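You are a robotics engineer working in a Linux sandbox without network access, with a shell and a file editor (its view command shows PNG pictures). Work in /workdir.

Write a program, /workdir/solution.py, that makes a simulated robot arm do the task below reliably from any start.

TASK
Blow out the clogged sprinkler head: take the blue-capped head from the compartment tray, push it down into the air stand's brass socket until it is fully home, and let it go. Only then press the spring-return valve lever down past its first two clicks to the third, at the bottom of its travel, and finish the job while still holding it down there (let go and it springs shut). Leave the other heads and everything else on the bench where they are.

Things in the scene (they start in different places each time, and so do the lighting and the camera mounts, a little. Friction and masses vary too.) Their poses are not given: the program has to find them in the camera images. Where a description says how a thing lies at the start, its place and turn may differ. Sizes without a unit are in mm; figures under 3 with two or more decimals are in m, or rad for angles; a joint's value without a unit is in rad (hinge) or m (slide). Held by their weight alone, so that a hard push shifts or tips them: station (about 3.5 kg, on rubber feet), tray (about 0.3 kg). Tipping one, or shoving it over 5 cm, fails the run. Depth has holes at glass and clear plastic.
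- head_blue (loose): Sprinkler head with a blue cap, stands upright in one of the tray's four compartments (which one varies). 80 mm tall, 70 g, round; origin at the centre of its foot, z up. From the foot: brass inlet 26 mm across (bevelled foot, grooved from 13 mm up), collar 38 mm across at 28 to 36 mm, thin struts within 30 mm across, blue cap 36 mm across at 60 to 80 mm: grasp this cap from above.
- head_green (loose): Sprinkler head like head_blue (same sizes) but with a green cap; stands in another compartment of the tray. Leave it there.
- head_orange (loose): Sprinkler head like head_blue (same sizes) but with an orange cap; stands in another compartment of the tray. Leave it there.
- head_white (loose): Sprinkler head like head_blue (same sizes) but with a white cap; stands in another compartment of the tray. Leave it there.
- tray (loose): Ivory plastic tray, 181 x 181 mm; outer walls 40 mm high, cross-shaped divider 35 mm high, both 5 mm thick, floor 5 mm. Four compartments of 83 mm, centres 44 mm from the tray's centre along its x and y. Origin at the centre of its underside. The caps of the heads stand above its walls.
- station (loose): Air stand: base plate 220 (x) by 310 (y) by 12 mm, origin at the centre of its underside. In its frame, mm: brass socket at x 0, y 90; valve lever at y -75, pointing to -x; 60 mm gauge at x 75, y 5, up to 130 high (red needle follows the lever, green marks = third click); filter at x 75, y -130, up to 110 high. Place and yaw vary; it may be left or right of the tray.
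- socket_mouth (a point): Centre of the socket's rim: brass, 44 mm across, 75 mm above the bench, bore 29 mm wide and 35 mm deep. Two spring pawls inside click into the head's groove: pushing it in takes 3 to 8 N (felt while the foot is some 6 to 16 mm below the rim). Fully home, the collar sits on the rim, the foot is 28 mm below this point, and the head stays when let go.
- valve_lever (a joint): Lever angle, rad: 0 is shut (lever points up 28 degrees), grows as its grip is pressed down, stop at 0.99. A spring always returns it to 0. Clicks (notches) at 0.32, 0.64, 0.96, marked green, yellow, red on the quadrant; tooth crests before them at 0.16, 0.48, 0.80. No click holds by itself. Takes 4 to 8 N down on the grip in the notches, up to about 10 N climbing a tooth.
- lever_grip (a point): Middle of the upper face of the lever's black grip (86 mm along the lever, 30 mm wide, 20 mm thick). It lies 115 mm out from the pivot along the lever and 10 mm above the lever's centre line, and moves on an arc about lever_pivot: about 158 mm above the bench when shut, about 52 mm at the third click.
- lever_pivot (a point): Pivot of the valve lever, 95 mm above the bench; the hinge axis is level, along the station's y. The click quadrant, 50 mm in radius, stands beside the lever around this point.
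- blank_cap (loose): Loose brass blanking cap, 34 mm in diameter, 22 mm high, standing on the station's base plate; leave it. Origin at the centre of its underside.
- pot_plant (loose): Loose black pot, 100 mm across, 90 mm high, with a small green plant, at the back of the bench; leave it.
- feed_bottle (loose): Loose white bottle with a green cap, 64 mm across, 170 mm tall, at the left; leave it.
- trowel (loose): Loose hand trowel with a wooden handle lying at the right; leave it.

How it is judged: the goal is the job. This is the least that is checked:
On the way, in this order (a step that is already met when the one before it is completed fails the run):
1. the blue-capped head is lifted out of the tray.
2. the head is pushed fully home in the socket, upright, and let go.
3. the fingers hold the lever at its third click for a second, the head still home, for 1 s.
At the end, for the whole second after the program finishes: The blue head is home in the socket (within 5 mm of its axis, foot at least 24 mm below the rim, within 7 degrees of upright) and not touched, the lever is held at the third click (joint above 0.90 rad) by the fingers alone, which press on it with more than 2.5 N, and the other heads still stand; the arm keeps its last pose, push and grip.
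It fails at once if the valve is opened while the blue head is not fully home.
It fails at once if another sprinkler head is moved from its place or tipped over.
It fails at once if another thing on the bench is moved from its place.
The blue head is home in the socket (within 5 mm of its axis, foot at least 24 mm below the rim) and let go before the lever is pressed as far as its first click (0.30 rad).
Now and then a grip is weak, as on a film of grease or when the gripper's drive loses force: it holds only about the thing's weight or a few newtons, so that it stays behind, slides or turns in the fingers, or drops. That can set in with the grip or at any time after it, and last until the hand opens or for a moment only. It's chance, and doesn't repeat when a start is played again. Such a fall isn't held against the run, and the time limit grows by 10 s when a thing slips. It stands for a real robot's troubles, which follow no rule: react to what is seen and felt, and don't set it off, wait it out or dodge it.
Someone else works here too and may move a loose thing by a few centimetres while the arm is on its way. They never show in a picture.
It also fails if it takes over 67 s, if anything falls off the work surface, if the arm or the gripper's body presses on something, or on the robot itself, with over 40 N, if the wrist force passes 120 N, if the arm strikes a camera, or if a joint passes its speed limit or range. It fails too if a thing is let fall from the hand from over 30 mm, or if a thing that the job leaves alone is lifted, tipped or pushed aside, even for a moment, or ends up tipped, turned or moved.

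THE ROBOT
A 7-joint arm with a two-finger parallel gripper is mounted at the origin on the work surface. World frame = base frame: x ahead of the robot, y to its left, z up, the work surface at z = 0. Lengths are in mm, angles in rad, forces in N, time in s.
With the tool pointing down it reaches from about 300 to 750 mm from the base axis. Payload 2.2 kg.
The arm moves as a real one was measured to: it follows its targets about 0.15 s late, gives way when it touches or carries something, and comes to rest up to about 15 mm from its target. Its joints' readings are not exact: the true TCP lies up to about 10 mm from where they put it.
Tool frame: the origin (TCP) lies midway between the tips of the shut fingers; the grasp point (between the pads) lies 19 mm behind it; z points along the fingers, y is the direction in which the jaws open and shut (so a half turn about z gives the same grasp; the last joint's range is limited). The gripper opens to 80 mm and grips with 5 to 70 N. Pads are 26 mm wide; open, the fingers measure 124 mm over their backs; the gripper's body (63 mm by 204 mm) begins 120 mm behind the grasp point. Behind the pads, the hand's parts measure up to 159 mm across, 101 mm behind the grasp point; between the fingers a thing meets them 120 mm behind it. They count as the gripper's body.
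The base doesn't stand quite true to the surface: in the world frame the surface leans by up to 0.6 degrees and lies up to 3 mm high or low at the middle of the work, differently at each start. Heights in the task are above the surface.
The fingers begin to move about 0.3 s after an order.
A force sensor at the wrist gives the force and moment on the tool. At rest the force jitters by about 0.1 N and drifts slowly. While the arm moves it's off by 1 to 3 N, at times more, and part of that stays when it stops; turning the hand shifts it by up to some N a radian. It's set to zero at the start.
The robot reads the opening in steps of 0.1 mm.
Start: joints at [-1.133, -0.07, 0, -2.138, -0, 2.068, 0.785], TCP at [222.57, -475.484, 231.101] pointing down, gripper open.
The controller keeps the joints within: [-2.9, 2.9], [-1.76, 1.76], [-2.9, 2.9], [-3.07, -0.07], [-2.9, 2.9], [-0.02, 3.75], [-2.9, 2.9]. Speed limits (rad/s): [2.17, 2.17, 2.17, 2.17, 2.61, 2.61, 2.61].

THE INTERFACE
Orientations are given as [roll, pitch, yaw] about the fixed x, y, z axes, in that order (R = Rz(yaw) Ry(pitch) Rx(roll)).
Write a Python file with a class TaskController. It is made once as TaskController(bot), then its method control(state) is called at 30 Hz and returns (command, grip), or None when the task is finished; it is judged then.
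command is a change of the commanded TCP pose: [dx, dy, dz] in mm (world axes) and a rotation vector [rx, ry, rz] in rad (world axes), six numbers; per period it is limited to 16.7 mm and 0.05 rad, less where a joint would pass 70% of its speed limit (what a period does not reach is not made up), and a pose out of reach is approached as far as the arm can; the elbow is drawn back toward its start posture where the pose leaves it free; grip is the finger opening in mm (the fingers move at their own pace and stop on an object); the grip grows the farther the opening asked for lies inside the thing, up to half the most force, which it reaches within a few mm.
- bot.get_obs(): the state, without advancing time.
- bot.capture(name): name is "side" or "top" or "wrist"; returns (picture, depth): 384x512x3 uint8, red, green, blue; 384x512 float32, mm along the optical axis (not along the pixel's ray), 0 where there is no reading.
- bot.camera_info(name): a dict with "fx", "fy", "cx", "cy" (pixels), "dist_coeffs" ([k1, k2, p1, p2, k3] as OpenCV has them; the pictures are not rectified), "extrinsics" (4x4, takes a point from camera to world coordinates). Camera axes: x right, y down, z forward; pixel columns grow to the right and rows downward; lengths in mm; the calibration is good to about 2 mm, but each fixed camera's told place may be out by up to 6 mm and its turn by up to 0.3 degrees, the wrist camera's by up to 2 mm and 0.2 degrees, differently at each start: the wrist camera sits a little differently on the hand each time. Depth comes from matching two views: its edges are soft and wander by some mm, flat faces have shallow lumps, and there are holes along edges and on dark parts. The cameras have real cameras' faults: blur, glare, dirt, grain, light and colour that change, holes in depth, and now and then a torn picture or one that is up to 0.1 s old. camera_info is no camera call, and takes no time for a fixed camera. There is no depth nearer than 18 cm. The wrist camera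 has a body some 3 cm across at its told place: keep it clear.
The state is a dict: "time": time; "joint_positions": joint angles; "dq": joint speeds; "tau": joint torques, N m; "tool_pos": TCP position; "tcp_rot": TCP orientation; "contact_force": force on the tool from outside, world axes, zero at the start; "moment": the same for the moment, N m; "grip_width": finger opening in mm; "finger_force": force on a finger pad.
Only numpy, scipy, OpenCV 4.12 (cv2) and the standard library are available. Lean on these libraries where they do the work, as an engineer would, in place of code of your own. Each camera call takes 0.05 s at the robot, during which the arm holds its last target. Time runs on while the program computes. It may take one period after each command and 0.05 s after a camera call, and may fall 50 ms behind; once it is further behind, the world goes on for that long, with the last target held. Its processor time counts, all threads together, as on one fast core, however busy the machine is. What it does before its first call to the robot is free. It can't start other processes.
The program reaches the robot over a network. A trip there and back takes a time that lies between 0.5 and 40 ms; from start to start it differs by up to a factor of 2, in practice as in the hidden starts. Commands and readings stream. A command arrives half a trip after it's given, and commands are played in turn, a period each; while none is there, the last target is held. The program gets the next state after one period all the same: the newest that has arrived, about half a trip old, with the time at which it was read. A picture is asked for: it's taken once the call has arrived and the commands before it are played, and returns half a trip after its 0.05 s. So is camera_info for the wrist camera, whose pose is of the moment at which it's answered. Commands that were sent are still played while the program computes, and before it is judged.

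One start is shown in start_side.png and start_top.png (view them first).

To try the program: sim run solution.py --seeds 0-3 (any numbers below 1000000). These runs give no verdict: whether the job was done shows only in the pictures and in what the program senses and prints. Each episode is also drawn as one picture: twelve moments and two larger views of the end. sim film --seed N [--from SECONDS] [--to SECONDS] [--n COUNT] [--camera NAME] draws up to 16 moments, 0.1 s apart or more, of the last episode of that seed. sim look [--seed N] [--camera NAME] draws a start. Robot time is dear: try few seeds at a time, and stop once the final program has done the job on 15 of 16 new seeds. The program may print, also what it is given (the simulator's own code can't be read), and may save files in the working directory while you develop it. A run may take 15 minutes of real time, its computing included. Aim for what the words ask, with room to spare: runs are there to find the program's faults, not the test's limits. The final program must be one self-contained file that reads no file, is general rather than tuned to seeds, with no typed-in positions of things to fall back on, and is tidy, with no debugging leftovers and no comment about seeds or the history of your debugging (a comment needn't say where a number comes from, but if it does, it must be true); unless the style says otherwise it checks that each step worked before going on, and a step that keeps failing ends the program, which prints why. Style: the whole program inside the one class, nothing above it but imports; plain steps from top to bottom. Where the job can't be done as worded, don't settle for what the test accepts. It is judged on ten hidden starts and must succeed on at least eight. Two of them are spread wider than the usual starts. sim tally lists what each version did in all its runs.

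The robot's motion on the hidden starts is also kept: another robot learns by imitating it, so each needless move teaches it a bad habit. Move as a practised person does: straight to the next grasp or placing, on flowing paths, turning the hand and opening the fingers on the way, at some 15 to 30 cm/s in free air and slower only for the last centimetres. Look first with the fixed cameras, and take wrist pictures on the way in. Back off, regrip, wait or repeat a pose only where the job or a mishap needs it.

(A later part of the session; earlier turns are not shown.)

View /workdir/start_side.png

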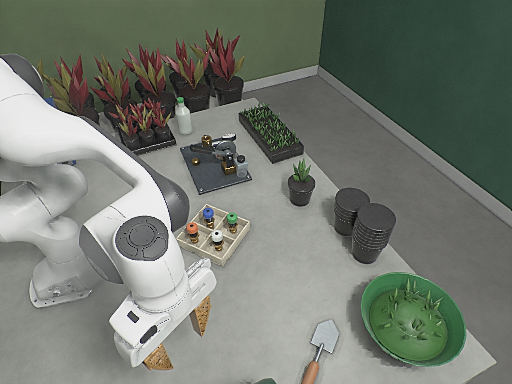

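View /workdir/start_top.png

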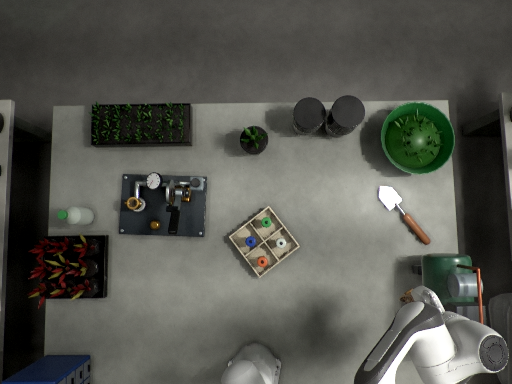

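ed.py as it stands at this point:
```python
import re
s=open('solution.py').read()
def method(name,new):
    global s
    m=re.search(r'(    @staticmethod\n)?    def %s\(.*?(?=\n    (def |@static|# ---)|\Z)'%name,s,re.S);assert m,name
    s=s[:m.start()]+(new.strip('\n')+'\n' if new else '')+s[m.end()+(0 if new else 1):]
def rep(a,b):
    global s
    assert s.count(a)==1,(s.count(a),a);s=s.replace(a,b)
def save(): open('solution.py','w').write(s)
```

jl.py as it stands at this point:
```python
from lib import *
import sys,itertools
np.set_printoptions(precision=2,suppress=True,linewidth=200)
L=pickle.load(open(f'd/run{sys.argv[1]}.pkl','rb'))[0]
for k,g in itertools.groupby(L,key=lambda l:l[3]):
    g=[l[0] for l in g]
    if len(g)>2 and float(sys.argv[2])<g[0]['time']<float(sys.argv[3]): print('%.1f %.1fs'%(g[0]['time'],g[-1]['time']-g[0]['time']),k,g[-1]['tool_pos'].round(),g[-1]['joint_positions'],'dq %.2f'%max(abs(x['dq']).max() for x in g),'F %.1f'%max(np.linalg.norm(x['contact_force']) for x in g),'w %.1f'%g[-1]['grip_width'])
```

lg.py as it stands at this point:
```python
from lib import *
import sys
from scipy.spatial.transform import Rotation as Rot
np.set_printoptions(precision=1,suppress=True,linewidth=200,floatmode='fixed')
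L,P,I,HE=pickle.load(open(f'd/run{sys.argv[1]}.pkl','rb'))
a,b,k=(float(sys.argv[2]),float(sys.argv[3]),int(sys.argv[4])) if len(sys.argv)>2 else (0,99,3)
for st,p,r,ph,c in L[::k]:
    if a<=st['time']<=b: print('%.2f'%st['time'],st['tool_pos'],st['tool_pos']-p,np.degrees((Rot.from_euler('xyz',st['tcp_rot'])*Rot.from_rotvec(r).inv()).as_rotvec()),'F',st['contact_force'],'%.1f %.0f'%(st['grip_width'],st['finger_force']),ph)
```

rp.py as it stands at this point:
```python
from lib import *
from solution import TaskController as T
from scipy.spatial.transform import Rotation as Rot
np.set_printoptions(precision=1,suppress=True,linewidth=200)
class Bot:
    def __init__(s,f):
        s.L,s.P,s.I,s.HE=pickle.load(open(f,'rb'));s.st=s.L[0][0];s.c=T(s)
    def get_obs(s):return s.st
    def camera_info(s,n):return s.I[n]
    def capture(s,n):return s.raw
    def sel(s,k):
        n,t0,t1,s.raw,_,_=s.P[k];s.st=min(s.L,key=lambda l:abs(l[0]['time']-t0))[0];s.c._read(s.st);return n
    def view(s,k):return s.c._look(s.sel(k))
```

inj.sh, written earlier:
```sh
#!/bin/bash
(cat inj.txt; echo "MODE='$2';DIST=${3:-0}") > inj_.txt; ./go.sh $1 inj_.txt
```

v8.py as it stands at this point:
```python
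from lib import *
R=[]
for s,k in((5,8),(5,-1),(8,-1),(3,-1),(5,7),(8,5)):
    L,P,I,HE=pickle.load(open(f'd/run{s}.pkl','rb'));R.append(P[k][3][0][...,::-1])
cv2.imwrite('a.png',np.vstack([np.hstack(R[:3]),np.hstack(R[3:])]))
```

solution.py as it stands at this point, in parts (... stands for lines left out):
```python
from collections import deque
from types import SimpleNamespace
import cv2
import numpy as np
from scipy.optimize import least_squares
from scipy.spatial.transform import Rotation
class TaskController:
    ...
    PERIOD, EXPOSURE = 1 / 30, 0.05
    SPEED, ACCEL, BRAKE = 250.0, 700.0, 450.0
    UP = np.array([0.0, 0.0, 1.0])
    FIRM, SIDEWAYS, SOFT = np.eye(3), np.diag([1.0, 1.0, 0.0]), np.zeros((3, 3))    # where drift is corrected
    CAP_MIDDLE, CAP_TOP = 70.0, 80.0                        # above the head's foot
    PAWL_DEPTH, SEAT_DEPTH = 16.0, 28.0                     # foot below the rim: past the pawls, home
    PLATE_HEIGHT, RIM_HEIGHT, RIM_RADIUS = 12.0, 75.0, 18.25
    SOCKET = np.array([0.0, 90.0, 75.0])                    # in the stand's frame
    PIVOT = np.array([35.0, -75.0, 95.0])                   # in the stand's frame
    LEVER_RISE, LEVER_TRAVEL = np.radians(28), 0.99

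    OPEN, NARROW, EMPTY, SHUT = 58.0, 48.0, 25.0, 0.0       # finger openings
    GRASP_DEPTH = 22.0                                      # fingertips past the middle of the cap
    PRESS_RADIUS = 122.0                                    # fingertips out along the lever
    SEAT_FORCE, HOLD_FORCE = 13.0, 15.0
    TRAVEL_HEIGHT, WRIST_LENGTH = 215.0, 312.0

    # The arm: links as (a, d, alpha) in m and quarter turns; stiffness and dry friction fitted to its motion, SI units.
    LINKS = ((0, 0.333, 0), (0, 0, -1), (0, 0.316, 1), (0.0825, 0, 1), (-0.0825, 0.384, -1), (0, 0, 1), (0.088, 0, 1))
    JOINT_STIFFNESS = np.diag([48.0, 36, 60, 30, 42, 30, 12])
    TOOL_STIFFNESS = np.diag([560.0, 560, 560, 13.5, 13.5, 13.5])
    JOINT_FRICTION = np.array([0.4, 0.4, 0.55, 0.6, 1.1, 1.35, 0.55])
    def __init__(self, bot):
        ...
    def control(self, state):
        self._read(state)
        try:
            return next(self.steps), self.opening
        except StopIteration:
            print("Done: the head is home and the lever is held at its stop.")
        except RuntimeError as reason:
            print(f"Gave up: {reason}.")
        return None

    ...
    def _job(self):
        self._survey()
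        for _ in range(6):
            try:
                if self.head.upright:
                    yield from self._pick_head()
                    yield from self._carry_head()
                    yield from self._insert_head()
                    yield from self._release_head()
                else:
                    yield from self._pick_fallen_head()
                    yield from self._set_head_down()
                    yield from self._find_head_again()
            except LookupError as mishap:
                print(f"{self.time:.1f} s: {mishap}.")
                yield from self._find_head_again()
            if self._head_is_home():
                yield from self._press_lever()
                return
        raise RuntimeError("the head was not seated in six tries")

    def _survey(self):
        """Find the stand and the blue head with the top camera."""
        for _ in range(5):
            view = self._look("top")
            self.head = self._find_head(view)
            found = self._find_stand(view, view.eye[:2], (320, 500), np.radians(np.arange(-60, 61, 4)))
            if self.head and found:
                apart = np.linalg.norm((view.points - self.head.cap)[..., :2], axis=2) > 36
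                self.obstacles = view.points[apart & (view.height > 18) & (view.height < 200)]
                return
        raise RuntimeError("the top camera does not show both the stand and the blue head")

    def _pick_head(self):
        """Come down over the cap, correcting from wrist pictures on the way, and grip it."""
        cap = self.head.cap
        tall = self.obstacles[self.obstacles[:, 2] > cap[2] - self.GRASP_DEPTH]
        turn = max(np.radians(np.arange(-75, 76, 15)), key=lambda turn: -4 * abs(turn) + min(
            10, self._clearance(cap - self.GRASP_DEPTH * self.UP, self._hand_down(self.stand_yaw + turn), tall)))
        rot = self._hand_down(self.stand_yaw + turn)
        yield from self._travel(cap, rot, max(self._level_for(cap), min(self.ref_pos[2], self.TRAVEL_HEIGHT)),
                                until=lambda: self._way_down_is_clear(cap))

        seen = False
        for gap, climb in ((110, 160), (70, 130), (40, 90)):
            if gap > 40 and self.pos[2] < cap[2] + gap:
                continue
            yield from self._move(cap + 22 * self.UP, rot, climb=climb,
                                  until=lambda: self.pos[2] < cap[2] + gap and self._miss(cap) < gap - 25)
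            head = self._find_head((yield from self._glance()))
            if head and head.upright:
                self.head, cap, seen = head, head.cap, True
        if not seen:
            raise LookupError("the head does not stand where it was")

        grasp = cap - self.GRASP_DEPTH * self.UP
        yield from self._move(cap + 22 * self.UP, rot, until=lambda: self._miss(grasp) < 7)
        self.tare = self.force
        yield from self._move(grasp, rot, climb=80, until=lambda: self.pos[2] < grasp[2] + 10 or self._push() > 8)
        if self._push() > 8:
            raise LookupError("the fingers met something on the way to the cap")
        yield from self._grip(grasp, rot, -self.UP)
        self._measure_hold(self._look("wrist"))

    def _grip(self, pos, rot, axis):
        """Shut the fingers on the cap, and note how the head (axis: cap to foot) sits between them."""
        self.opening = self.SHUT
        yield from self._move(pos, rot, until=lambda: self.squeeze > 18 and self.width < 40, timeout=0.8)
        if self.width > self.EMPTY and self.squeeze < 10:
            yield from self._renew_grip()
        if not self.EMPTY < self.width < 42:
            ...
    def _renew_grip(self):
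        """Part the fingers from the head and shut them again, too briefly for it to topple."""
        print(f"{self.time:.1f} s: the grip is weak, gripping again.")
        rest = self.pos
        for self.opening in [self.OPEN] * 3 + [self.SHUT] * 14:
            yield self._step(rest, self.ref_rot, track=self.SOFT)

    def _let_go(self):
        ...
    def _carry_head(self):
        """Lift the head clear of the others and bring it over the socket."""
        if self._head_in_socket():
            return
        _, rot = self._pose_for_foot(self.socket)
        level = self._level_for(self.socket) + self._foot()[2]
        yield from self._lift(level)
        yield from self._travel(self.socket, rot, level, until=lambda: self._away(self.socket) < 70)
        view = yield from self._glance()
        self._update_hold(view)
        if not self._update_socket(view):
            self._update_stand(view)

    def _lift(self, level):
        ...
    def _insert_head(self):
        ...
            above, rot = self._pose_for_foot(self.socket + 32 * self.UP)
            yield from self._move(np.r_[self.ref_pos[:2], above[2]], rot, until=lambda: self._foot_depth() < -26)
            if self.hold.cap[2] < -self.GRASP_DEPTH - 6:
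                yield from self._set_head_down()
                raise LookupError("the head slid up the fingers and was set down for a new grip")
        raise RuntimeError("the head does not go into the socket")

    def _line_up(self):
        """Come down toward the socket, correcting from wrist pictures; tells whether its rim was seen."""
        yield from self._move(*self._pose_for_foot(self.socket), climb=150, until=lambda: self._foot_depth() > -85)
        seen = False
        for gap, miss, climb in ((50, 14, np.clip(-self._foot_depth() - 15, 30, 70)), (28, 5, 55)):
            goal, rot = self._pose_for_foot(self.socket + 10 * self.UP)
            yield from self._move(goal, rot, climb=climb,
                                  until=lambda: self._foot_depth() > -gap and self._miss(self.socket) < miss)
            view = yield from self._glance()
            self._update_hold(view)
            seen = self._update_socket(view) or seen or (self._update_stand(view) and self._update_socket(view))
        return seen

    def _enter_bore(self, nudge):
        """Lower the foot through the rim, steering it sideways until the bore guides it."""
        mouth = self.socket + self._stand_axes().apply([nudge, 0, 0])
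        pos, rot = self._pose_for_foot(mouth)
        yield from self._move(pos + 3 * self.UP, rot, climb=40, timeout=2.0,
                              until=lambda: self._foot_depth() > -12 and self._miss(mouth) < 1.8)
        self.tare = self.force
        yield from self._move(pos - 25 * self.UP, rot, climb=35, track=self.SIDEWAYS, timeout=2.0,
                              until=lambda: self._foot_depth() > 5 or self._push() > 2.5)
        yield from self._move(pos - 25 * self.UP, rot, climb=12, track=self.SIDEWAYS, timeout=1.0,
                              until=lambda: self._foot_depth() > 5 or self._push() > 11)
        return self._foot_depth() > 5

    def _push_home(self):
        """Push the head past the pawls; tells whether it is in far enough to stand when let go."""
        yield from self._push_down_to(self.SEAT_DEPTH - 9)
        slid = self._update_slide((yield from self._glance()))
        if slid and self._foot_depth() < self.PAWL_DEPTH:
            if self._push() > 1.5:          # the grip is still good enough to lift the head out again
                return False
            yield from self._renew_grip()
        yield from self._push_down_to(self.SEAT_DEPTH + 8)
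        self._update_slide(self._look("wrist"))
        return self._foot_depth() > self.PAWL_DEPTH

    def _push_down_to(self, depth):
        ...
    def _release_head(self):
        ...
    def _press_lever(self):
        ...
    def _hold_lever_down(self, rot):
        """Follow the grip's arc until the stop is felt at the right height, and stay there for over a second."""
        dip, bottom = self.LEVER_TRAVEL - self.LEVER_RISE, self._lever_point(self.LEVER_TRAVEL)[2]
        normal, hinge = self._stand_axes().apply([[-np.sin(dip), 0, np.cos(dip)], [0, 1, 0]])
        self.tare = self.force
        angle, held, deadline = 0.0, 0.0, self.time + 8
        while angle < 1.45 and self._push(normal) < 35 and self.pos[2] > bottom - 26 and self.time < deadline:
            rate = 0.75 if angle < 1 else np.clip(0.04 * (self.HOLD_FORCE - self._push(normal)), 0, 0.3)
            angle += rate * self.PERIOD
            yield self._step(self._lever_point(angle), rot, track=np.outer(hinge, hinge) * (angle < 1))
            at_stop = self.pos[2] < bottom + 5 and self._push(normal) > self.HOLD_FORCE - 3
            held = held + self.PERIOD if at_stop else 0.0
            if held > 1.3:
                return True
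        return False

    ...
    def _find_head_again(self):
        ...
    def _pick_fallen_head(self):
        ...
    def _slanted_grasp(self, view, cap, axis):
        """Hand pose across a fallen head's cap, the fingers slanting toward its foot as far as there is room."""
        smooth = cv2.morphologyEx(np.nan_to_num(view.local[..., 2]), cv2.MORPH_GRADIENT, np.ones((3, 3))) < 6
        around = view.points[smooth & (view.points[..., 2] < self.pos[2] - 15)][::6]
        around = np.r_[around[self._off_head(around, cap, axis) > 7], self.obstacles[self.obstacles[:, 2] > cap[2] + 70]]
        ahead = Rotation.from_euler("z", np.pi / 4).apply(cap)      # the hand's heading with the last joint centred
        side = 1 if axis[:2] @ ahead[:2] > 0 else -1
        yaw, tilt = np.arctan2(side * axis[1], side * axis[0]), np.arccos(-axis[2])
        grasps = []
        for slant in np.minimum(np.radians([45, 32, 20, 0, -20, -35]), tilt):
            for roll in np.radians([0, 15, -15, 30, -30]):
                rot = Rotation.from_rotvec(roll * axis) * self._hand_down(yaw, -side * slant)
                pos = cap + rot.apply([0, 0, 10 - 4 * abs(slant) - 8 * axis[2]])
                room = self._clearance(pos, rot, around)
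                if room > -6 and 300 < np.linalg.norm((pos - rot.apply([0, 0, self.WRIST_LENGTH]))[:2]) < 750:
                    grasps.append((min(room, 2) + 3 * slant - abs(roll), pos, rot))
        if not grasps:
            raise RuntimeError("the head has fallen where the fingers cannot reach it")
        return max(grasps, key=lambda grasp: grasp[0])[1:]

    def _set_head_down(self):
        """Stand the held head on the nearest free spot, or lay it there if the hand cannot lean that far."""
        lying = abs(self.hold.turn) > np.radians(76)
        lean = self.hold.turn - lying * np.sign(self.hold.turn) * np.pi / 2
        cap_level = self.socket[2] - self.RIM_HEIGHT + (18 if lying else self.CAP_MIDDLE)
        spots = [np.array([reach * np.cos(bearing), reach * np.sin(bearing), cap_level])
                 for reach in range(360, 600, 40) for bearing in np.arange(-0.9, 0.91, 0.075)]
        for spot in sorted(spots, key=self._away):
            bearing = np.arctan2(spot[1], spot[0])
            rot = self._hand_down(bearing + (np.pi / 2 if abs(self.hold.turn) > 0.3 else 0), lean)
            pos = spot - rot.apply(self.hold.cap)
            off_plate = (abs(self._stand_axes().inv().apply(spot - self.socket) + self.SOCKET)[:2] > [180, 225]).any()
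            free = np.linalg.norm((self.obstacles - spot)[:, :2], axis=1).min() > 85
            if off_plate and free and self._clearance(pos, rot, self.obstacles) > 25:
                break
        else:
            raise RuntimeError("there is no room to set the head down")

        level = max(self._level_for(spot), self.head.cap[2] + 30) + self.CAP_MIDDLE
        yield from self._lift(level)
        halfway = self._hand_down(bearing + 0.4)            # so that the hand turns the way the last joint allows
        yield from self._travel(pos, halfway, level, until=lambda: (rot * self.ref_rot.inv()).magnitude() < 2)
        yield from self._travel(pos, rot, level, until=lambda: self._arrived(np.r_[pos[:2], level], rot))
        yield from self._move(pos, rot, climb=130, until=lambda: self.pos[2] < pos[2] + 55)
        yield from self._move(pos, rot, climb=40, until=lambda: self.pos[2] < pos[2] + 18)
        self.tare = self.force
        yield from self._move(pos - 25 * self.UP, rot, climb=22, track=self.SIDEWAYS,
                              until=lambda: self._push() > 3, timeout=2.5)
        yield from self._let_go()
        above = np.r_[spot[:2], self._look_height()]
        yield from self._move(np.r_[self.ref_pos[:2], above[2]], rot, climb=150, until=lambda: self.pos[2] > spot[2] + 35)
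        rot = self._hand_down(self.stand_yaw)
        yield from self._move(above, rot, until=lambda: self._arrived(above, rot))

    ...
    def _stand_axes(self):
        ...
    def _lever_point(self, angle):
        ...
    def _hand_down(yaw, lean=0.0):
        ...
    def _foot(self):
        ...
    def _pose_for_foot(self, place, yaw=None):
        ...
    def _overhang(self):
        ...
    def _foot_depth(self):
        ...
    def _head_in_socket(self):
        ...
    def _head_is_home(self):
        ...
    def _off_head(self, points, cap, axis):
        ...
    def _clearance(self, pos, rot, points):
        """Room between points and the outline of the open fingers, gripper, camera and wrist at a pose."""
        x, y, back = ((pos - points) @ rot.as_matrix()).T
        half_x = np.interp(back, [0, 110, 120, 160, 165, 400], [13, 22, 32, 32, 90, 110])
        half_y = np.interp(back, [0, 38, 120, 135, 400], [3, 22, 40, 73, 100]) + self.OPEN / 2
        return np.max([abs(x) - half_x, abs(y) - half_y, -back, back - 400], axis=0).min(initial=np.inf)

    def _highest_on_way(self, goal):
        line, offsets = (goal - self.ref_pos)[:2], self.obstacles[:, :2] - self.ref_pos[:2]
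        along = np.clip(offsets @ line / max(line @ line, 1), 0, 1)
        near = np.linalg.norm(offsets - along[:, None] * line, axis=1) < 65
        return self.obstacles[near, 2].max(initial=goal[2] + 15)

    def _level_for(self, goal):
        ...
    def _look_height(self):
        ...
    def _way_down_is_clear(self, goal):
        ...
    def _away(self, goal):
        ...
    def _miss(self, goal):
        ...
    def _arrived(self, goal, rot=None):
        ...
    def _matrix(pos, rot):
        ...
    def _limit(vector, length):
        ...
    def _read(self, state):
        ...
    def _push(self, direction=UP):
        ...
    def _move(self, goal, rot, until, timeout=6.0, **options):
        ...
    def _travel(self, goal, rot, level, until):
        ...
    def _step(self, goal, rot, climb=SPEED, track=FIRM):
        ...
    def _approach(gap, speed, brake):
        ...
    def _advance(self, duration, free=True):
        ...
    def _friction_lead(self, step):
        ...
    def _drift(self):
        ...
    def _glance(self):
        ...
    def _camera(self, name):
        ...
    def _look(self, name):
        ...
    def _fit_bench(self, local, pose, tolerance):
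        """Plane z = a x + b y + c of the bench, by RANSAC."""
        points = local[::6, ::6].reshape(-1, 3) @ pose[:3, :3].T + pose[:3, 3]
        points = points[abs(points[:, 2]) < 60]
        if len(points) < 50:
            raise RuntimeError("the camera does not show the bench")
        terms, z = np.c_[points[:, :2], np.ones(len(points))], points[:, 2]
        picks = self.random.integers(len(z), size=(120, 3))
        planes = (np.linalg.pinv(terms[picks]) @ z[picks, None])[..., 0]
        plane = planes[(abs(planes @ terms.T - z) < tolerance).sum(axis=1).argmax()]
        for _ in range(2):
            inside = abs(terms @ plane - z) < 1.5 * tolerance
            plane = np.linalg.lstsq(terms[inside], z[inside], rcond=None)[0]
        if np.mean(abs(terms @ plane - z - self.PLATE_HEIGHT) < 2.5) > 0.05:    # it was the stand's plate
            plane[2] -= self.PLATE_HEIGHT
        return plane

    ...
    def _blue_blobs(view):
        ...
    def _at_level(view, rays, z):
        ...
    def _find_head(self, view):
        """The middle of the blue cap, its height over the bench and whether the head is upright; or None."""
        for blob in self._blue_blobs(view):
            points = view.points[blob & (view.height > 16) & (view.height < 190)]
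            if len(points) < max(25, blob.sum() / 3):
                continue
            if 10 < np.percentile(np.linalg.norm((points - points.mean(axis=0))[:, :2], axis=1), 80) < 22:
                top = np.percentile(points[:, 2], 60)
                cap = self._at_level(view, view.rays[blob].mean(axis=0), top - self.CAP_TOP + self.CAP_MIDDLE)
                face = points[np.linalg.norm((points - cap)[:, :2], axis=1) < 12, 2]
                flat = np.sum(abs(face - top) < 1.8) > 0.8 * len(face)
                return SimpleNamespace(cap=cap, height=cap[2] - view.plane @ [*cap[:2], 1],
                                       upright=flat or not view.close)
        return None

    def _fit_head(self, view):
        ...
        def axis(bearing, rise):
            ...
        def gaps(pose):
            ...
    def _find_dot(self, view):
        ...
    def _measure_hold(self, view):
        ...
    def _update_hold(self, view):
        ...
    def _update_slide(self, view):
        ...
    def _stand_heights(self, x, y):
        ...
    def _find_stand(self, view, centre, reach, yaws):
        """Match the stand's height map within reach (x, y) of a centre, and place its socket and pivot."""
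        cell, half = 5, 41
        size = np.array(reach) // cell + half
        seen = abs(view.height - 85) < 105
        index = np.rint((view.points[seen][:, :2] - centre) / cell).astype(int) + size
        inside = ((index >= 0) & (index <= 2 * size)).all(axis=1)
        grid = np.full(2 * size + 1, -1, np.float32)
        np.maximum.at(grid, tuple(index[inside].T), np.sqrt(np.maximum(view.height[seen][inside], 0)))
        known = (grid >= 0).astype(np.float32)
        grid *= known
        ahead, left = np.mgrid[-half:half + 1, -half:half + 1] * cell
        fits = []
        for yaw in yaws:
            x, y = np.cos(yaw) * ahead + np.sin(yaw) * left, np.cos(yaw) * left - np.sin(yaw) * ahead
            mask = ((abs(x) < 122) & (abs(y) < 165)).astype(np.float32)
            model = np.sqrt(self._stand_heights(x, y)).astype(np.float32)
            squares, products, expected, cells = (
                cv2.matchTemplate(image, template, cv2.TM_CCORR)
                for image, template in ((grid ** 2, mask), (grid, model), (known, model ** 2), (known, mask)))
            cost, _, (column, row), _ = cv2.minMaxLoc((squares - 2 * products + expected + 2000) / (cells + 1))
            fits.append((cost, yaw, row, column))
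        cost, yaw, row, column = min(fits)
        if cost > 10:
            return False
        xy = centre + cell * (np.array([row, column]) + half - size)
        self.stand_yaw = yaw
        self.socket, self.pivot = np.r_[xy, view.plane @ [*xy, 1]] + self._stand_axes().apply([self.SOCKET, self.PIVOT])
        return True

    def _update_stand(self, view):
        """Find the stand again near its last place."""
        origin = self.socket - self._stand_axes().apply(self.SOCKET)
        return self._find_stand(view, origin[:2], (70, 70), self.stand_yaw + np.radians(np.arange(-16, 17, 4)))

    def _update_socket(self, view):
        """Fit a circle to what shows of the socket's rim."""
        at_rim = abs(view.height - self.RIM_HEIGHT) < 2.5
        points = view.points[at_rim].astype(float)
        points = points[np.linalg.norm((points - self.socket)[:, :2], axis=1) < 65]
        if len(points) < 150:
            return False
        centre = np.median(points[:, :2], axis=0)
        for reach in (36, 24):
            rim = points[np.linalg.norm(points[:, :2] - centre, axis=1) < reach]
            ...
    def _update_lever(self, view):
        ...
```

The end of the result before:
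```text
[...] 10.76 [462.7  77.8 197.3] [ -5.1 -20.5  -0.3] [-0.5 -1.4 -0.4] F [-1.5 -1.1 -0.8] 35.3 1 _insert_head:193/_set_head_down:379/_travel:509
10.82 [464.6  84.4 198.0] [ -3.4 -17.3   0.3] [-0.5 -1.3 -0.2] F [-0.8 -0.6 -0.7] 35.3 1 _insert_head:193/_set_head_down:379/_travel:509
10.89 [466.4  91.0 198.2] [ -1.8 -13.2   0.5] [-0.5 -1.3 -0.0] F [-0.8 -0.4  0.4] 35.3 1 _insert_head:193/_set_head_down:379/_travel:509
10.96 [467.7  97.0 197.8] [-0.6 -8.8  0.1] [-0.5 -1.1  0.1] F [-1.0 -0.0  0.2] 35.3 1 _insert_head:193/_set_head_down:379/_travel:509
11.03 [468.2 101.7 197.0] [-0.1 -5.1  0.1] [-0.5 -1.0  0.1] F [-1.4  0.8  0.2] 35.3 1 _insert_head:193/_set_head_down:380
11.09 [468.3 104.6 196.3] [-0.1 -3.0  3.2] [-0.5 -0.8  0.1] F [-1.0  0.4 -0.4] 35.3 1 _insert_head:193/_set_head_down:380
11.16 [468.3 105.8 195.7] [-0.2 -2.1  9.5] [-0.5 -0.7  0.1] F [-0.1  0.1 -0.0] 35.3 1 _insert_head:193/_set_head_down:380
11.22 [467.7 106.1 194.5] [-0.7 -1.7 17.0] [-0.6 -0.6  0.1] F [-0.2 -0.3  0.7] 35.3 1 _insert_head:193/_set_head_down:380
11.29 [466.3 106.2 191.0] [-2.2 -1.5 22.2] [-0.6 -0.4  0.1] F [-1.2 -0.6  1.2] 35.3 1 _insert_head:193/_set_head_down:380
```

```bash
cd /workdir; cat > e7.py <<'E'
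from ed import *
method('_pick_head','''
    def _pick_head(self):
        """Come down over the cap, correcting from wrist pictures on the way, and grip it."""
        cap = self.head.cap
        yaw = self._grasp_yaw(cap, self.obstacles, self.stand_yaw)
        level = max(self._level_for(cap), min(self.ref_pos[2], self.TRAVEL_HEIGHT))
        yield from self._travel(cap, self._hand_down(yaw), level, until=lambda: self._way_down_is_clear(cap))

        heights = []
        for gap, climb in ((110, 160), (70, 130), (40, 90)):
            if gap > 40 and self.pos[2] < cap[2] + gap:
                continue
            yield from self._move(cap + 22 * self.UP, self._hand_down(yaw), climb=climb,
                                  until=lambda: self.pos[2] < cap[2] + gap and self._miss(cap) < gap - 25)
            view = yield from self._glance()
            head = self._find_head(view)
            if head and head.upright:
                self.head, cap = head, head.cap
                heights.append((cap[2], head.height))
                yaw = self._grasp_yaw(cap, view.points[abs(view.height - head.height - 10) < 2][::4], yaw)
        if not heights:
            raise LookupError("the head does not stand where it was")
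        cap[2], self.head.height = np.median(heights, axis=0)

        grasp, rot = cap - self.GRASP_DEPTH * self.UP, self._hand_down(yaw)
        yield from self._move(cap + 22 * self.UP, rot, until=lambda: self._miss(grasp) < 6 and self._turned(rot))
        self.tare = self.force
        yield from self._move(grasp, rot, climb=80, until=lambda: self.pos[2] < grasp[2] + 10 or self._push() > 8)
        if self._push() > 8:
            raise LookupError("the fingers met something on the way to the cap")
        yield from self._grip(grasp, rot, -self.UP)
        self._measure_hold(self._look("wrist"))
''')
rep('''    def _highest_on_way(self, goal):
''','''    def _grasp_yaw(self, cap, points, preferred):
        """Heading of the hand nearest a preferred one that leaves the fingers room around a standing head."""
        grasp = cap - self.GRASP_DEPTH * self.UP
        points = points[(points[:, 2] > grasp[2]) & (np.linalg.norm((points - cap)[:, :2], axis=1) > 32)]
        yaws = np.maximum(preferred + np.radians(np.arange(-75, 76, 15)), np.arctan2(cap[1], cap[0]) - 1.6)
        return max(yaws, key=lambda yaw: min(self._clearance(grasp, self._hand_down(yaw), points), 6)
                   - 4 * abs(yaw - preferred))

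    def _highest_on_way(self, goal):
''')
method('_arrived','''
    def _turned(self, rot):
        return (rot * self.rot.inv()).magnitude() < 0.12

    def _arrived(self, goal, rot=None):
        return np.linalg.norm(goal - self.pos) < 7 and (rot is None or self._turned(rot))
''')
rep("58.0, 48.0, 25.0","56.0, 48.0, 25.0")
rep('''        for self.opening in [self.OPEN] * 3 + [self.SHUT] * 14:
''','''        for period in range(17):
            self.opening = self.OPEN if period < 3 else self.SHUT
''')
rep("room = self._clearance(pos, rot, around)\n","""way_in = [pos - rot.apply([0, 0, 40]) + rise * self.UP for rise in (0, 40, 80)]
                room = min(self._clearance(place, rot, around) for place in [pos, *way_in])
""")
rep("[3, 22, 40, 73, 100]) + self.OPEN / 2","[3, 22, 48, 78, 100]) + self.opening / 2")
rep("< self.pos[2] - 15)][::6]","< self.pos[2] - 15)][::11]")
rep('''        plane = planes[(abs(planes @ terms.T - z) < tolerance).sum(axis=1).argmax()]
''','''        votes = (abs(planes @ terms.T - z) < tolerance).sum(axis=1)
        plane = planes[np.argmax(votes * (np.hypot(planes[:, 0], planes[:, 1]) < 0.08))]
''')
rep("rot = self._hand_down(bearing + (np.pi / 2 if abs(self.hold.turn) > 0.3 else 0), lean)","rot = self._hand_down(bearing + np.pi / 2 if abs(self.hold.turn) > 0.3 else self.stand_yaw, lean)")
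save()
w=open('inj.txt').read()
w+='''    def _grip(s,pos,rot,axis):
        if 'turn' in MODE and not s.over:
            rot=rot*Rotation.from_euler('y',np.radians(-DIST));yield from s._move(pos,rot,until=lambda:False,timeout=.7)
        yield from _W._grip(s,pos,rot,axis)
        if 'turn' in MODE and not s.over: print('true turn',np.degrees(s.hold.turn));s.hold.turn=0.;s.over=True
'''
open('inj.txt','w').write(w)
E
python3 e7.py; F="grep -v -e _socket -e _stand -e _measure -e drawn"; ./inj.sh 10 turn 12| $F; ./inj.sh 1 turn -10| $F; ./inj.sh 7 push,shift 35.6| $F
```

```text
seed 10: ran (18.77 s, 0.18 s of it while the program computed)
  peaks (forces smoothed over 0.04 s; joint_speed as a share of its limit): {'wrist_N': 19.76, 'joint_speed': 0.34}
  printed:
    0.12 _find_head (([599.34, 136.56,  71.  ]), 72.4, True)
    3.39 _find_head (([605.79, 131.23,  80.01]), 75.0, True)
    3.58 _find_head (([605.26, 131.51,  79.89]), 74.9, True)
    3.76 _find_head (([604.77, 131.73,  79.92]), 74.9, True)
    true turn 12.23388977451516
    8.73 _update_hold (([ -4.99,  -2.25, -21.05]), 11.0)
    9.32 _update_hold (([ -4.99,  -2.25, -21.05]), 11.0)
    9.53 _update_hold (([ -4.99,  -2.25, -21.05]), 11.0)
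    11.39 _update_slide (False, ([ -4.99,  -2.25, -21.05]), (25.8))
    11.84 _update_slide (False, ([ -4.99,  -2.25, -21.05]), (28.3))
    12.89 _find_head (([ 526.45, -178.97,  120.78]), 117.0, True)
    14.31 _update_lever (True, ([ 534.78, -345.3 ,   99.59]), ([ 422.85, -329.57,   54.53]))
    Done: the head is home and the lever is held at its stop.
    KEY 499.88 [ 423.53 -328.28   52.27] [-8.43  2.2  17.4 ]
1 run
seed 1: ran (15.95 s, 0.78 s of it while the program computed)
  peaks (forces smoothed over 0.04 s; joint_speed as a share of its limit): {'wrist_N': 2.17, 'joint_speed': 0.36}
  printed:
    0.10 _find_head (([ 573.35, -155.7 ,   70.47]), 71.3, True)
    2.50 _find_head (([ 583.1 , -167.72,   79.43]), 75.0, True)
    2.68 _find_head (([ 582.6 , -167.72,   79.3 ]), 74.9, True)
    2.93 _find_head (([ 582.31, -167.18,   79.23]), 74.9, True)
    true turn -10.254807261783059
    7.81 _update_hold (([  6.92,  -2.32, -18.83]), -10.0)
    8.79 _update_hold (([  6.92,  -2.32, -18.83]), -10.0)
    9.26 _update_hold (([  6.92,  -2.32, -18.83]), -10.0)
    9.3 s: the head did not go in.
    9.86 _update_hold (([  6.92,  -2.32, -18.83]), -10.0)
    10.27 _update_hold (([  6.92,  -2.32, -18.83]), -10.0)
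    10.3 s: the head did not go in.
    10.80 _update_hold (([  6.92,  -2.32, -18.83]), -10.0)
    11.23 _update_hold (([  6.92,  -2.32, -18.83]), -10.0)
    11.2 s: the head did not go in.
    11.81 _update_hold (([  6.92,  -2.32, -18.83]), -10.0)
    12.22 _update_hold (([  6.92,  -2.32, -18.83]), -10.0)
    12.2 s: the head did not go in.
    12.79 _update_hold (([  6.92,  -2.32, -18.83]), -10.0)
    13.19 _update_hold (([  6.92,  -2.32, -18.83]), -10.0)
    13.2 s: the head did not go in.
    13.72 _update_hold (([  6.92,  -2.32, -18.83]), -10.0)
    14.17 _update_hold (([  6.92,  -2.32, -18.83]), -10.0)
    14.2 s: the head did not go in.
    Gave up: the head does not go into the socket.
    KEY 464.06 [552.51 377.74 156.65] [0.55 0.94 0.42]
1 run
seed 7: ran (19.79 s, 0.17 s of it while the program computed)
  peaks (forces smoothed over 0.04 s; joint_speed as a share of its limit): {'wrist_N': 18.49, 'joint_speed': 0.39}
  printed:
    0.10 _find_head (([ 529.49, -147.08,   74.76]), 73.6, True)
    2.35 _find_head (([ 531.87, -150.66,   77.37]), 75.3, True)
    2.57 _find_head (([ 532.47, -151.99,   79.23]), 75.4, True)
    2.92 _find_head (([ 532.36, -150.5 ,   79.28]), 75.2, True)
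    7.98 _update_hold (([ -0.9 ,  -1.29, -20.04]), -0.4)
    9.07 _update_hold (([ -0.9 ,  -1.29, -20.04]), -0.4)
    9.36 _update_hold (([ -0.9 ,  -1.29, -20.04]), -0.4)
    10.78 _update_slide (True, ([ -0.9 ,  -1.29, -35.41]), (9.6))
    10.8 s: the grip is weak, gripping again.
    12.16 _update_slide (True, ([ -0.9 ,  -1.29, -46.86]), (20.2))
    13.31 _find_head (([623.64, 313.31, 126.97]), 117.6, True)
    14.62 _update_lever (False, ([661.52, 158.06, 104.3 ]), ([548.5 , 158.02,  59.24]))
    14.62 _update_lever (True, ([641.45, 148.84, 101.96]), ([528.7 , 156.68,  56.9 ]))
    Done: the head is home and the lever is held at its stop.
    KEY 445.69 [526.31 158.76  49.01] [-10.02   6.64  14.51]
1 run
```

```bash
cd /workdir; python3 jl.py 7 2 8; python3 lg.py 7 2.5 5.5 6; cat > e8.py <<'E'
from ed import *
rep('''        view = yield from self._glance()
        self._update_hold(view)
        if not self._update_socket(view):
            self._update_stand(view)
''','''        yield from self._sight_socket()
''')
method('_line_up','''
    def _line_up(self):
        """Come down toward the socket, correcting from wrist pictures; tells whether its rim was seen."""
        yield from self._move(*self._pose_for_foot(self.socket), climb=150, until=lambda: self._foot_depth() > -85)
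        seen = False
        for gap, miss, climb in ((50, 14, np.clip(-self._foot_depth() - 15, 30, 70)), (28, 5, 55)):
            yield from self._move(*self._pose_for_foot(self.socket + 10 * self.UP), climb=climb,
                                  until=lambda: self._foot_depth() > -gap and self._miss(self.socket) < miss)
            seen |= yield from self._sight_socket()
        if seen:
            return True
        aside = self.socket + self._stand_axes().apply([-28, 0, 25])        # where the head does not hide the rim
        yield from self._move(*self._pose_for_foot(aside), until=lambda: self._miss(aside) < 3, timeout=2.0)
        return (yield from self._sight_socket())

    def _sight_socket(self):
        """Check the held head and the socket in one wrist picture; tells whether the rim was seen."""
        view = yield from self._glance()
        self._update_hold(view)
        return self._update_socket(view) or (self._update_stand(view) and self._update_socket(view))
''')
method('_update_stand','''
    def _update_stand(self, view):
        """Look for the stand near its last place, and follow it if it has moved; tells whether it has."""
        origin = self.socket - self._stand_axes().apply(self.SOCKET)
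        stand = self._find_stand(view, origin[:2], (70, 70), self.stand_yaw + np.radians(np.arange(-16, 17, 4)))
        if not stand or np.linalg.norm(np.subtract(stand[1:], [self.socket, self.pivot]), axis=1).max() < 12:
            return False
        self.stand_yaw, self.socket, self.pivot = stand
        return True
''')
rep("of a centre, and place its socket and pivot.","of a centre: its yaw, socket and pivot, or None.")
rep('''            return False
        xy = centre''','''            return None
        xy = centre''')
rep('''        self.stand_yaw = yaw
        self.socket, self.pivot = np.r_[xy, view.plane @ [*xy, 1]] + self._stand_axes().apply([self.SOCKET, self.PIVOT])
        return True
''','''        origin = np.r_[xy, view.plane @ [*xy, 1]]
        return yaw, *(origin + Rotation.from_euler("z", yaw).apply([self.SOCKET, self.PIVOT]))
''')
rep("found = self._find_stand","stand = self._find_stand")
rep("            if self.head and found:\n","            if self.head and stand:\n                self.stand_yaw, self.socket, self.pivot = stand\n")
save()
w=open('wrap.txt').read()
import re
w=re.sub(r"_tr\('_find_stand'.*","_tr('_find_stand',lambda s,r:r and (r[1],round(float(np.degrees(r[0])))))\n_tr('_grasp_yaw',lambda s,r:round(float(np.degrees(r))))",w)
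open('wrap.txt','w').write(w)
E
python3 e8.py
cat > v11.py <<'E'
from rp import *
for s in range(11):
    b=Bot(f'd/run{s}.pkl');c=b.c;b.sel(0);c._survey();cap=c.head.cap;y=c._grasp_yaw(cap,c.obstacles,c.stand_yaw)
    def cl(cap,p,y): p=p[(p[:,2]>cap[2]-22)&(np.linalg.norm((p-cap)[:,:2],axis=1)>32)];return round(float(c._clearance(cap-[0,0,22],c._hand_down(y),p)),1)
    o=[round(np.degrees(c.stand_yaw)),(round(np.degrees(y)),cl(cap,c.obstacles,y))]
    for k in (1,2,3):
        v=b.view(k);h=c._find_head(v);p=v.points[abs(v.height-h.height-10)<2][::4];k0=cl(h.cap,p,y);y=c._grasp_yaw(h.cap,p,y);o.append((round(np.degrees(y)),k0))
    print(s,o)
E
python3 v11.py
```

```text
2.3 0.2s _pick_head:118 [ 541. -185.  151.] [-0.59  0.16  0.27 -2.07 -0.06  2.22  0.48] dq 0.46 F 2.0 w 55.9
2.5 0.3s _pick_head:118 [ 547. -158.  106.] [-0.54  0.23  0.26 -2.11 -0.07  2.31  0.54] dq 0.33 F 1.8 w 55.9
2.9 1.2s _pick_head:131 [ 532. -151.  102.] [-0.41  0.17  0.14 -2.2  -0.05  2.38  1.22] dq 0.95 F 1.9 w 55.9
4.0 0.6s _pick_head:133 [ 532. -151.   68.] [-0.36  0.23  0.09 -2.23 -0.06  2.47  1.35] dq 0.48 F 1.4 w 55.9
4.7 0.6s _pick_head:136/_grip:881/_grip:142 [ 532. -152.   57.] [-0.35  0.25  0.08 -2.23 -0.06  2.5   1.35] dq 0.14 F 0.7 w 33.8
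5.3 0.5s _carry_head:171/_lift:181 [ 539. -154.   89.] [-0.34  0.2   0.07 -2.19 -0.03  2.42  1.32] dq 0.43 F 3.1 w 30.7
5.8 0.1s _carry_head:172/_travel:522 [ 537. -153.  107.] [-0.34  0.17  0.07 -2.19 -0.02  2.38  1.31] dq 0.41 F 1.3 w 30.7
5.9 1.9s _carry_head:172/_travel:523 [573. 232. 264.] [ 0.13  0.17  0.28 -1.76 -0.07  1.95  1.2 ] dq 0.57 F 2.9 w 30.7
7.9 0.7s _insert_head:187/_line_up:201 [618. 324. 218.] [ 0.31  0.48  0.24 -1.43 -0.14  1.91  1.35] dq 0.59 F 2.5 w 30.7
2.73 [ 549.7 -162.8  114.0] [ 11.2 -11.0  15.0] [0.5 0.6 0.9] F [ 1.8 -0.0 -0.3] 55.9 0 _pick_head:118
2.98 [ 538.1 -156.0   95.0] [ 5.8 -5.4 -5.7] [0.3 0.5 1.8] F [-1.0  0.2 -0.6] 55.9 0 _pick_head:131
3.18 [ 534.0 -156.2  102.9] [ 1.7 -5.7  1.8] [ 0.3 -0.1  7.3] F [ 0.1 -0.9  0.5] 55.9 0 _pick_head:131
3.38 [ 529.8 -148.5  103.0] [-2.5  2.0  1.8] [-0.1 -0.0 10.9] F [-1.2  0.7  0.6] 55.9 0 _pick_head:131
3.58 [ 529.8 -152.4  101.3] [-2.5 -1.9  0.0] [-0.5 -0.3 11.3] F [-0.4  0.6 -0.3] 55.9 0 _pick_head:131
3.78 [ 530.8 -150.1  101.0] [-1.6  0.4 -0.2] [-0.7 -0.3  9.3] F [-0.5  0.2  0.1] 55.9 0 _pick_head:131
3.98 [ 532.1 -149.7  101.7] [-0.3  0.8  0.5] [-0.9 -0.4  5.6] F [ 0.5  0.0 -0.1] 55.9 0 _pick_head:131
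4.18 [ 532.4 -153.1  102.5] [ 0.0 -2.6 11.3] [-1.1 -0.4  2.2] F [-0.5 -0.8  0.2] 55.9 0 _pick_head:133
4.38 [ 531.5 -147.7   92.0] [-0.9  2.8 16.7] [-1.2 -0.6  0.3] F [0.3 0.4 0.2] 55.9 0 _pick_head:133
4.58 [ 531.4 -148.5   73.2] [-0.9  2.0 10.9] [-1.3 -0.7 -0.2] F [-0.3  0.5 -0.5] 55.9 0 _pick_head:133
4.78 [ 532.3 -152.2   61.9] [-0.1 -1.7  3.9] [-1.2 -0.8 -0.6] F [-0.3 -0.0 -0.3] 55.9 0 _pick_head:136/_grip:881/_grip:142
4.98 [ 533.5 -149.8   58.3] [1.1 0.7 1.0] [-1.2 -0.9 -0.3] F [0.0 0.4 0.3] 55.9 0 _pick_head:136/_grip:881/_grip:142
5.18 [ 532.8 -151.6   57.5] [ 0.4 -1.1  0.3] [-1.3 -0.9 -0.5] F [ 0.0 -0.3 -0.2] 40.3 0 _pick_head:136/_grip:881/_grip:142
5.43 [ 532.7 -151.6   57.3] [ 0.4 -1.1 -7.7] [-1.4 -0.9 -0.5] F [-0.1  0.0 -0.0] 31.4 36 _carry_head:171/_lift:181
0 [-12, (-12, 29.6), (-12, 28.6), (-12, 28.7), (-62, -6.3)]
1 [12, (12, 18.1), (12, 16.8), (12, 16.8), (12, 11.7)]
2 [-12, (-12, 20.6), (-12, 16.1), (-12, 20.2), (-12, 5.7)]
3 [4, (4, 23.4), (4, 17.8), (4, 19.2), (49, -13.3)]
4 [-12, (-12, 37.9), (-12, 31.2), (-12, 32.9), (-57, -8.8)]
5 [-8, (-8, 15.6), (-8, 13.0), (-8, 8.4), (-68, -2.7)]
6 [-4, (-4, 35.3), (-4, 35.0), (-4, 15.8), (-4, 4.1)]
7 [-8, (-8, 20.8), (-8, 17.9), (-8, 16.2), (-38, -8.5)]
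8 [8, (8, 29.7), (8, 28.1), (8, 28.8), (53, -10.5)]
9 [8, (8, 32.1), (8, 28.0), (8, 17.8), (8, 15.6)]
10 [-8, (-8, 26.3), (-8, 22.9), (-8, 22.5), (37, -12.1)]
```

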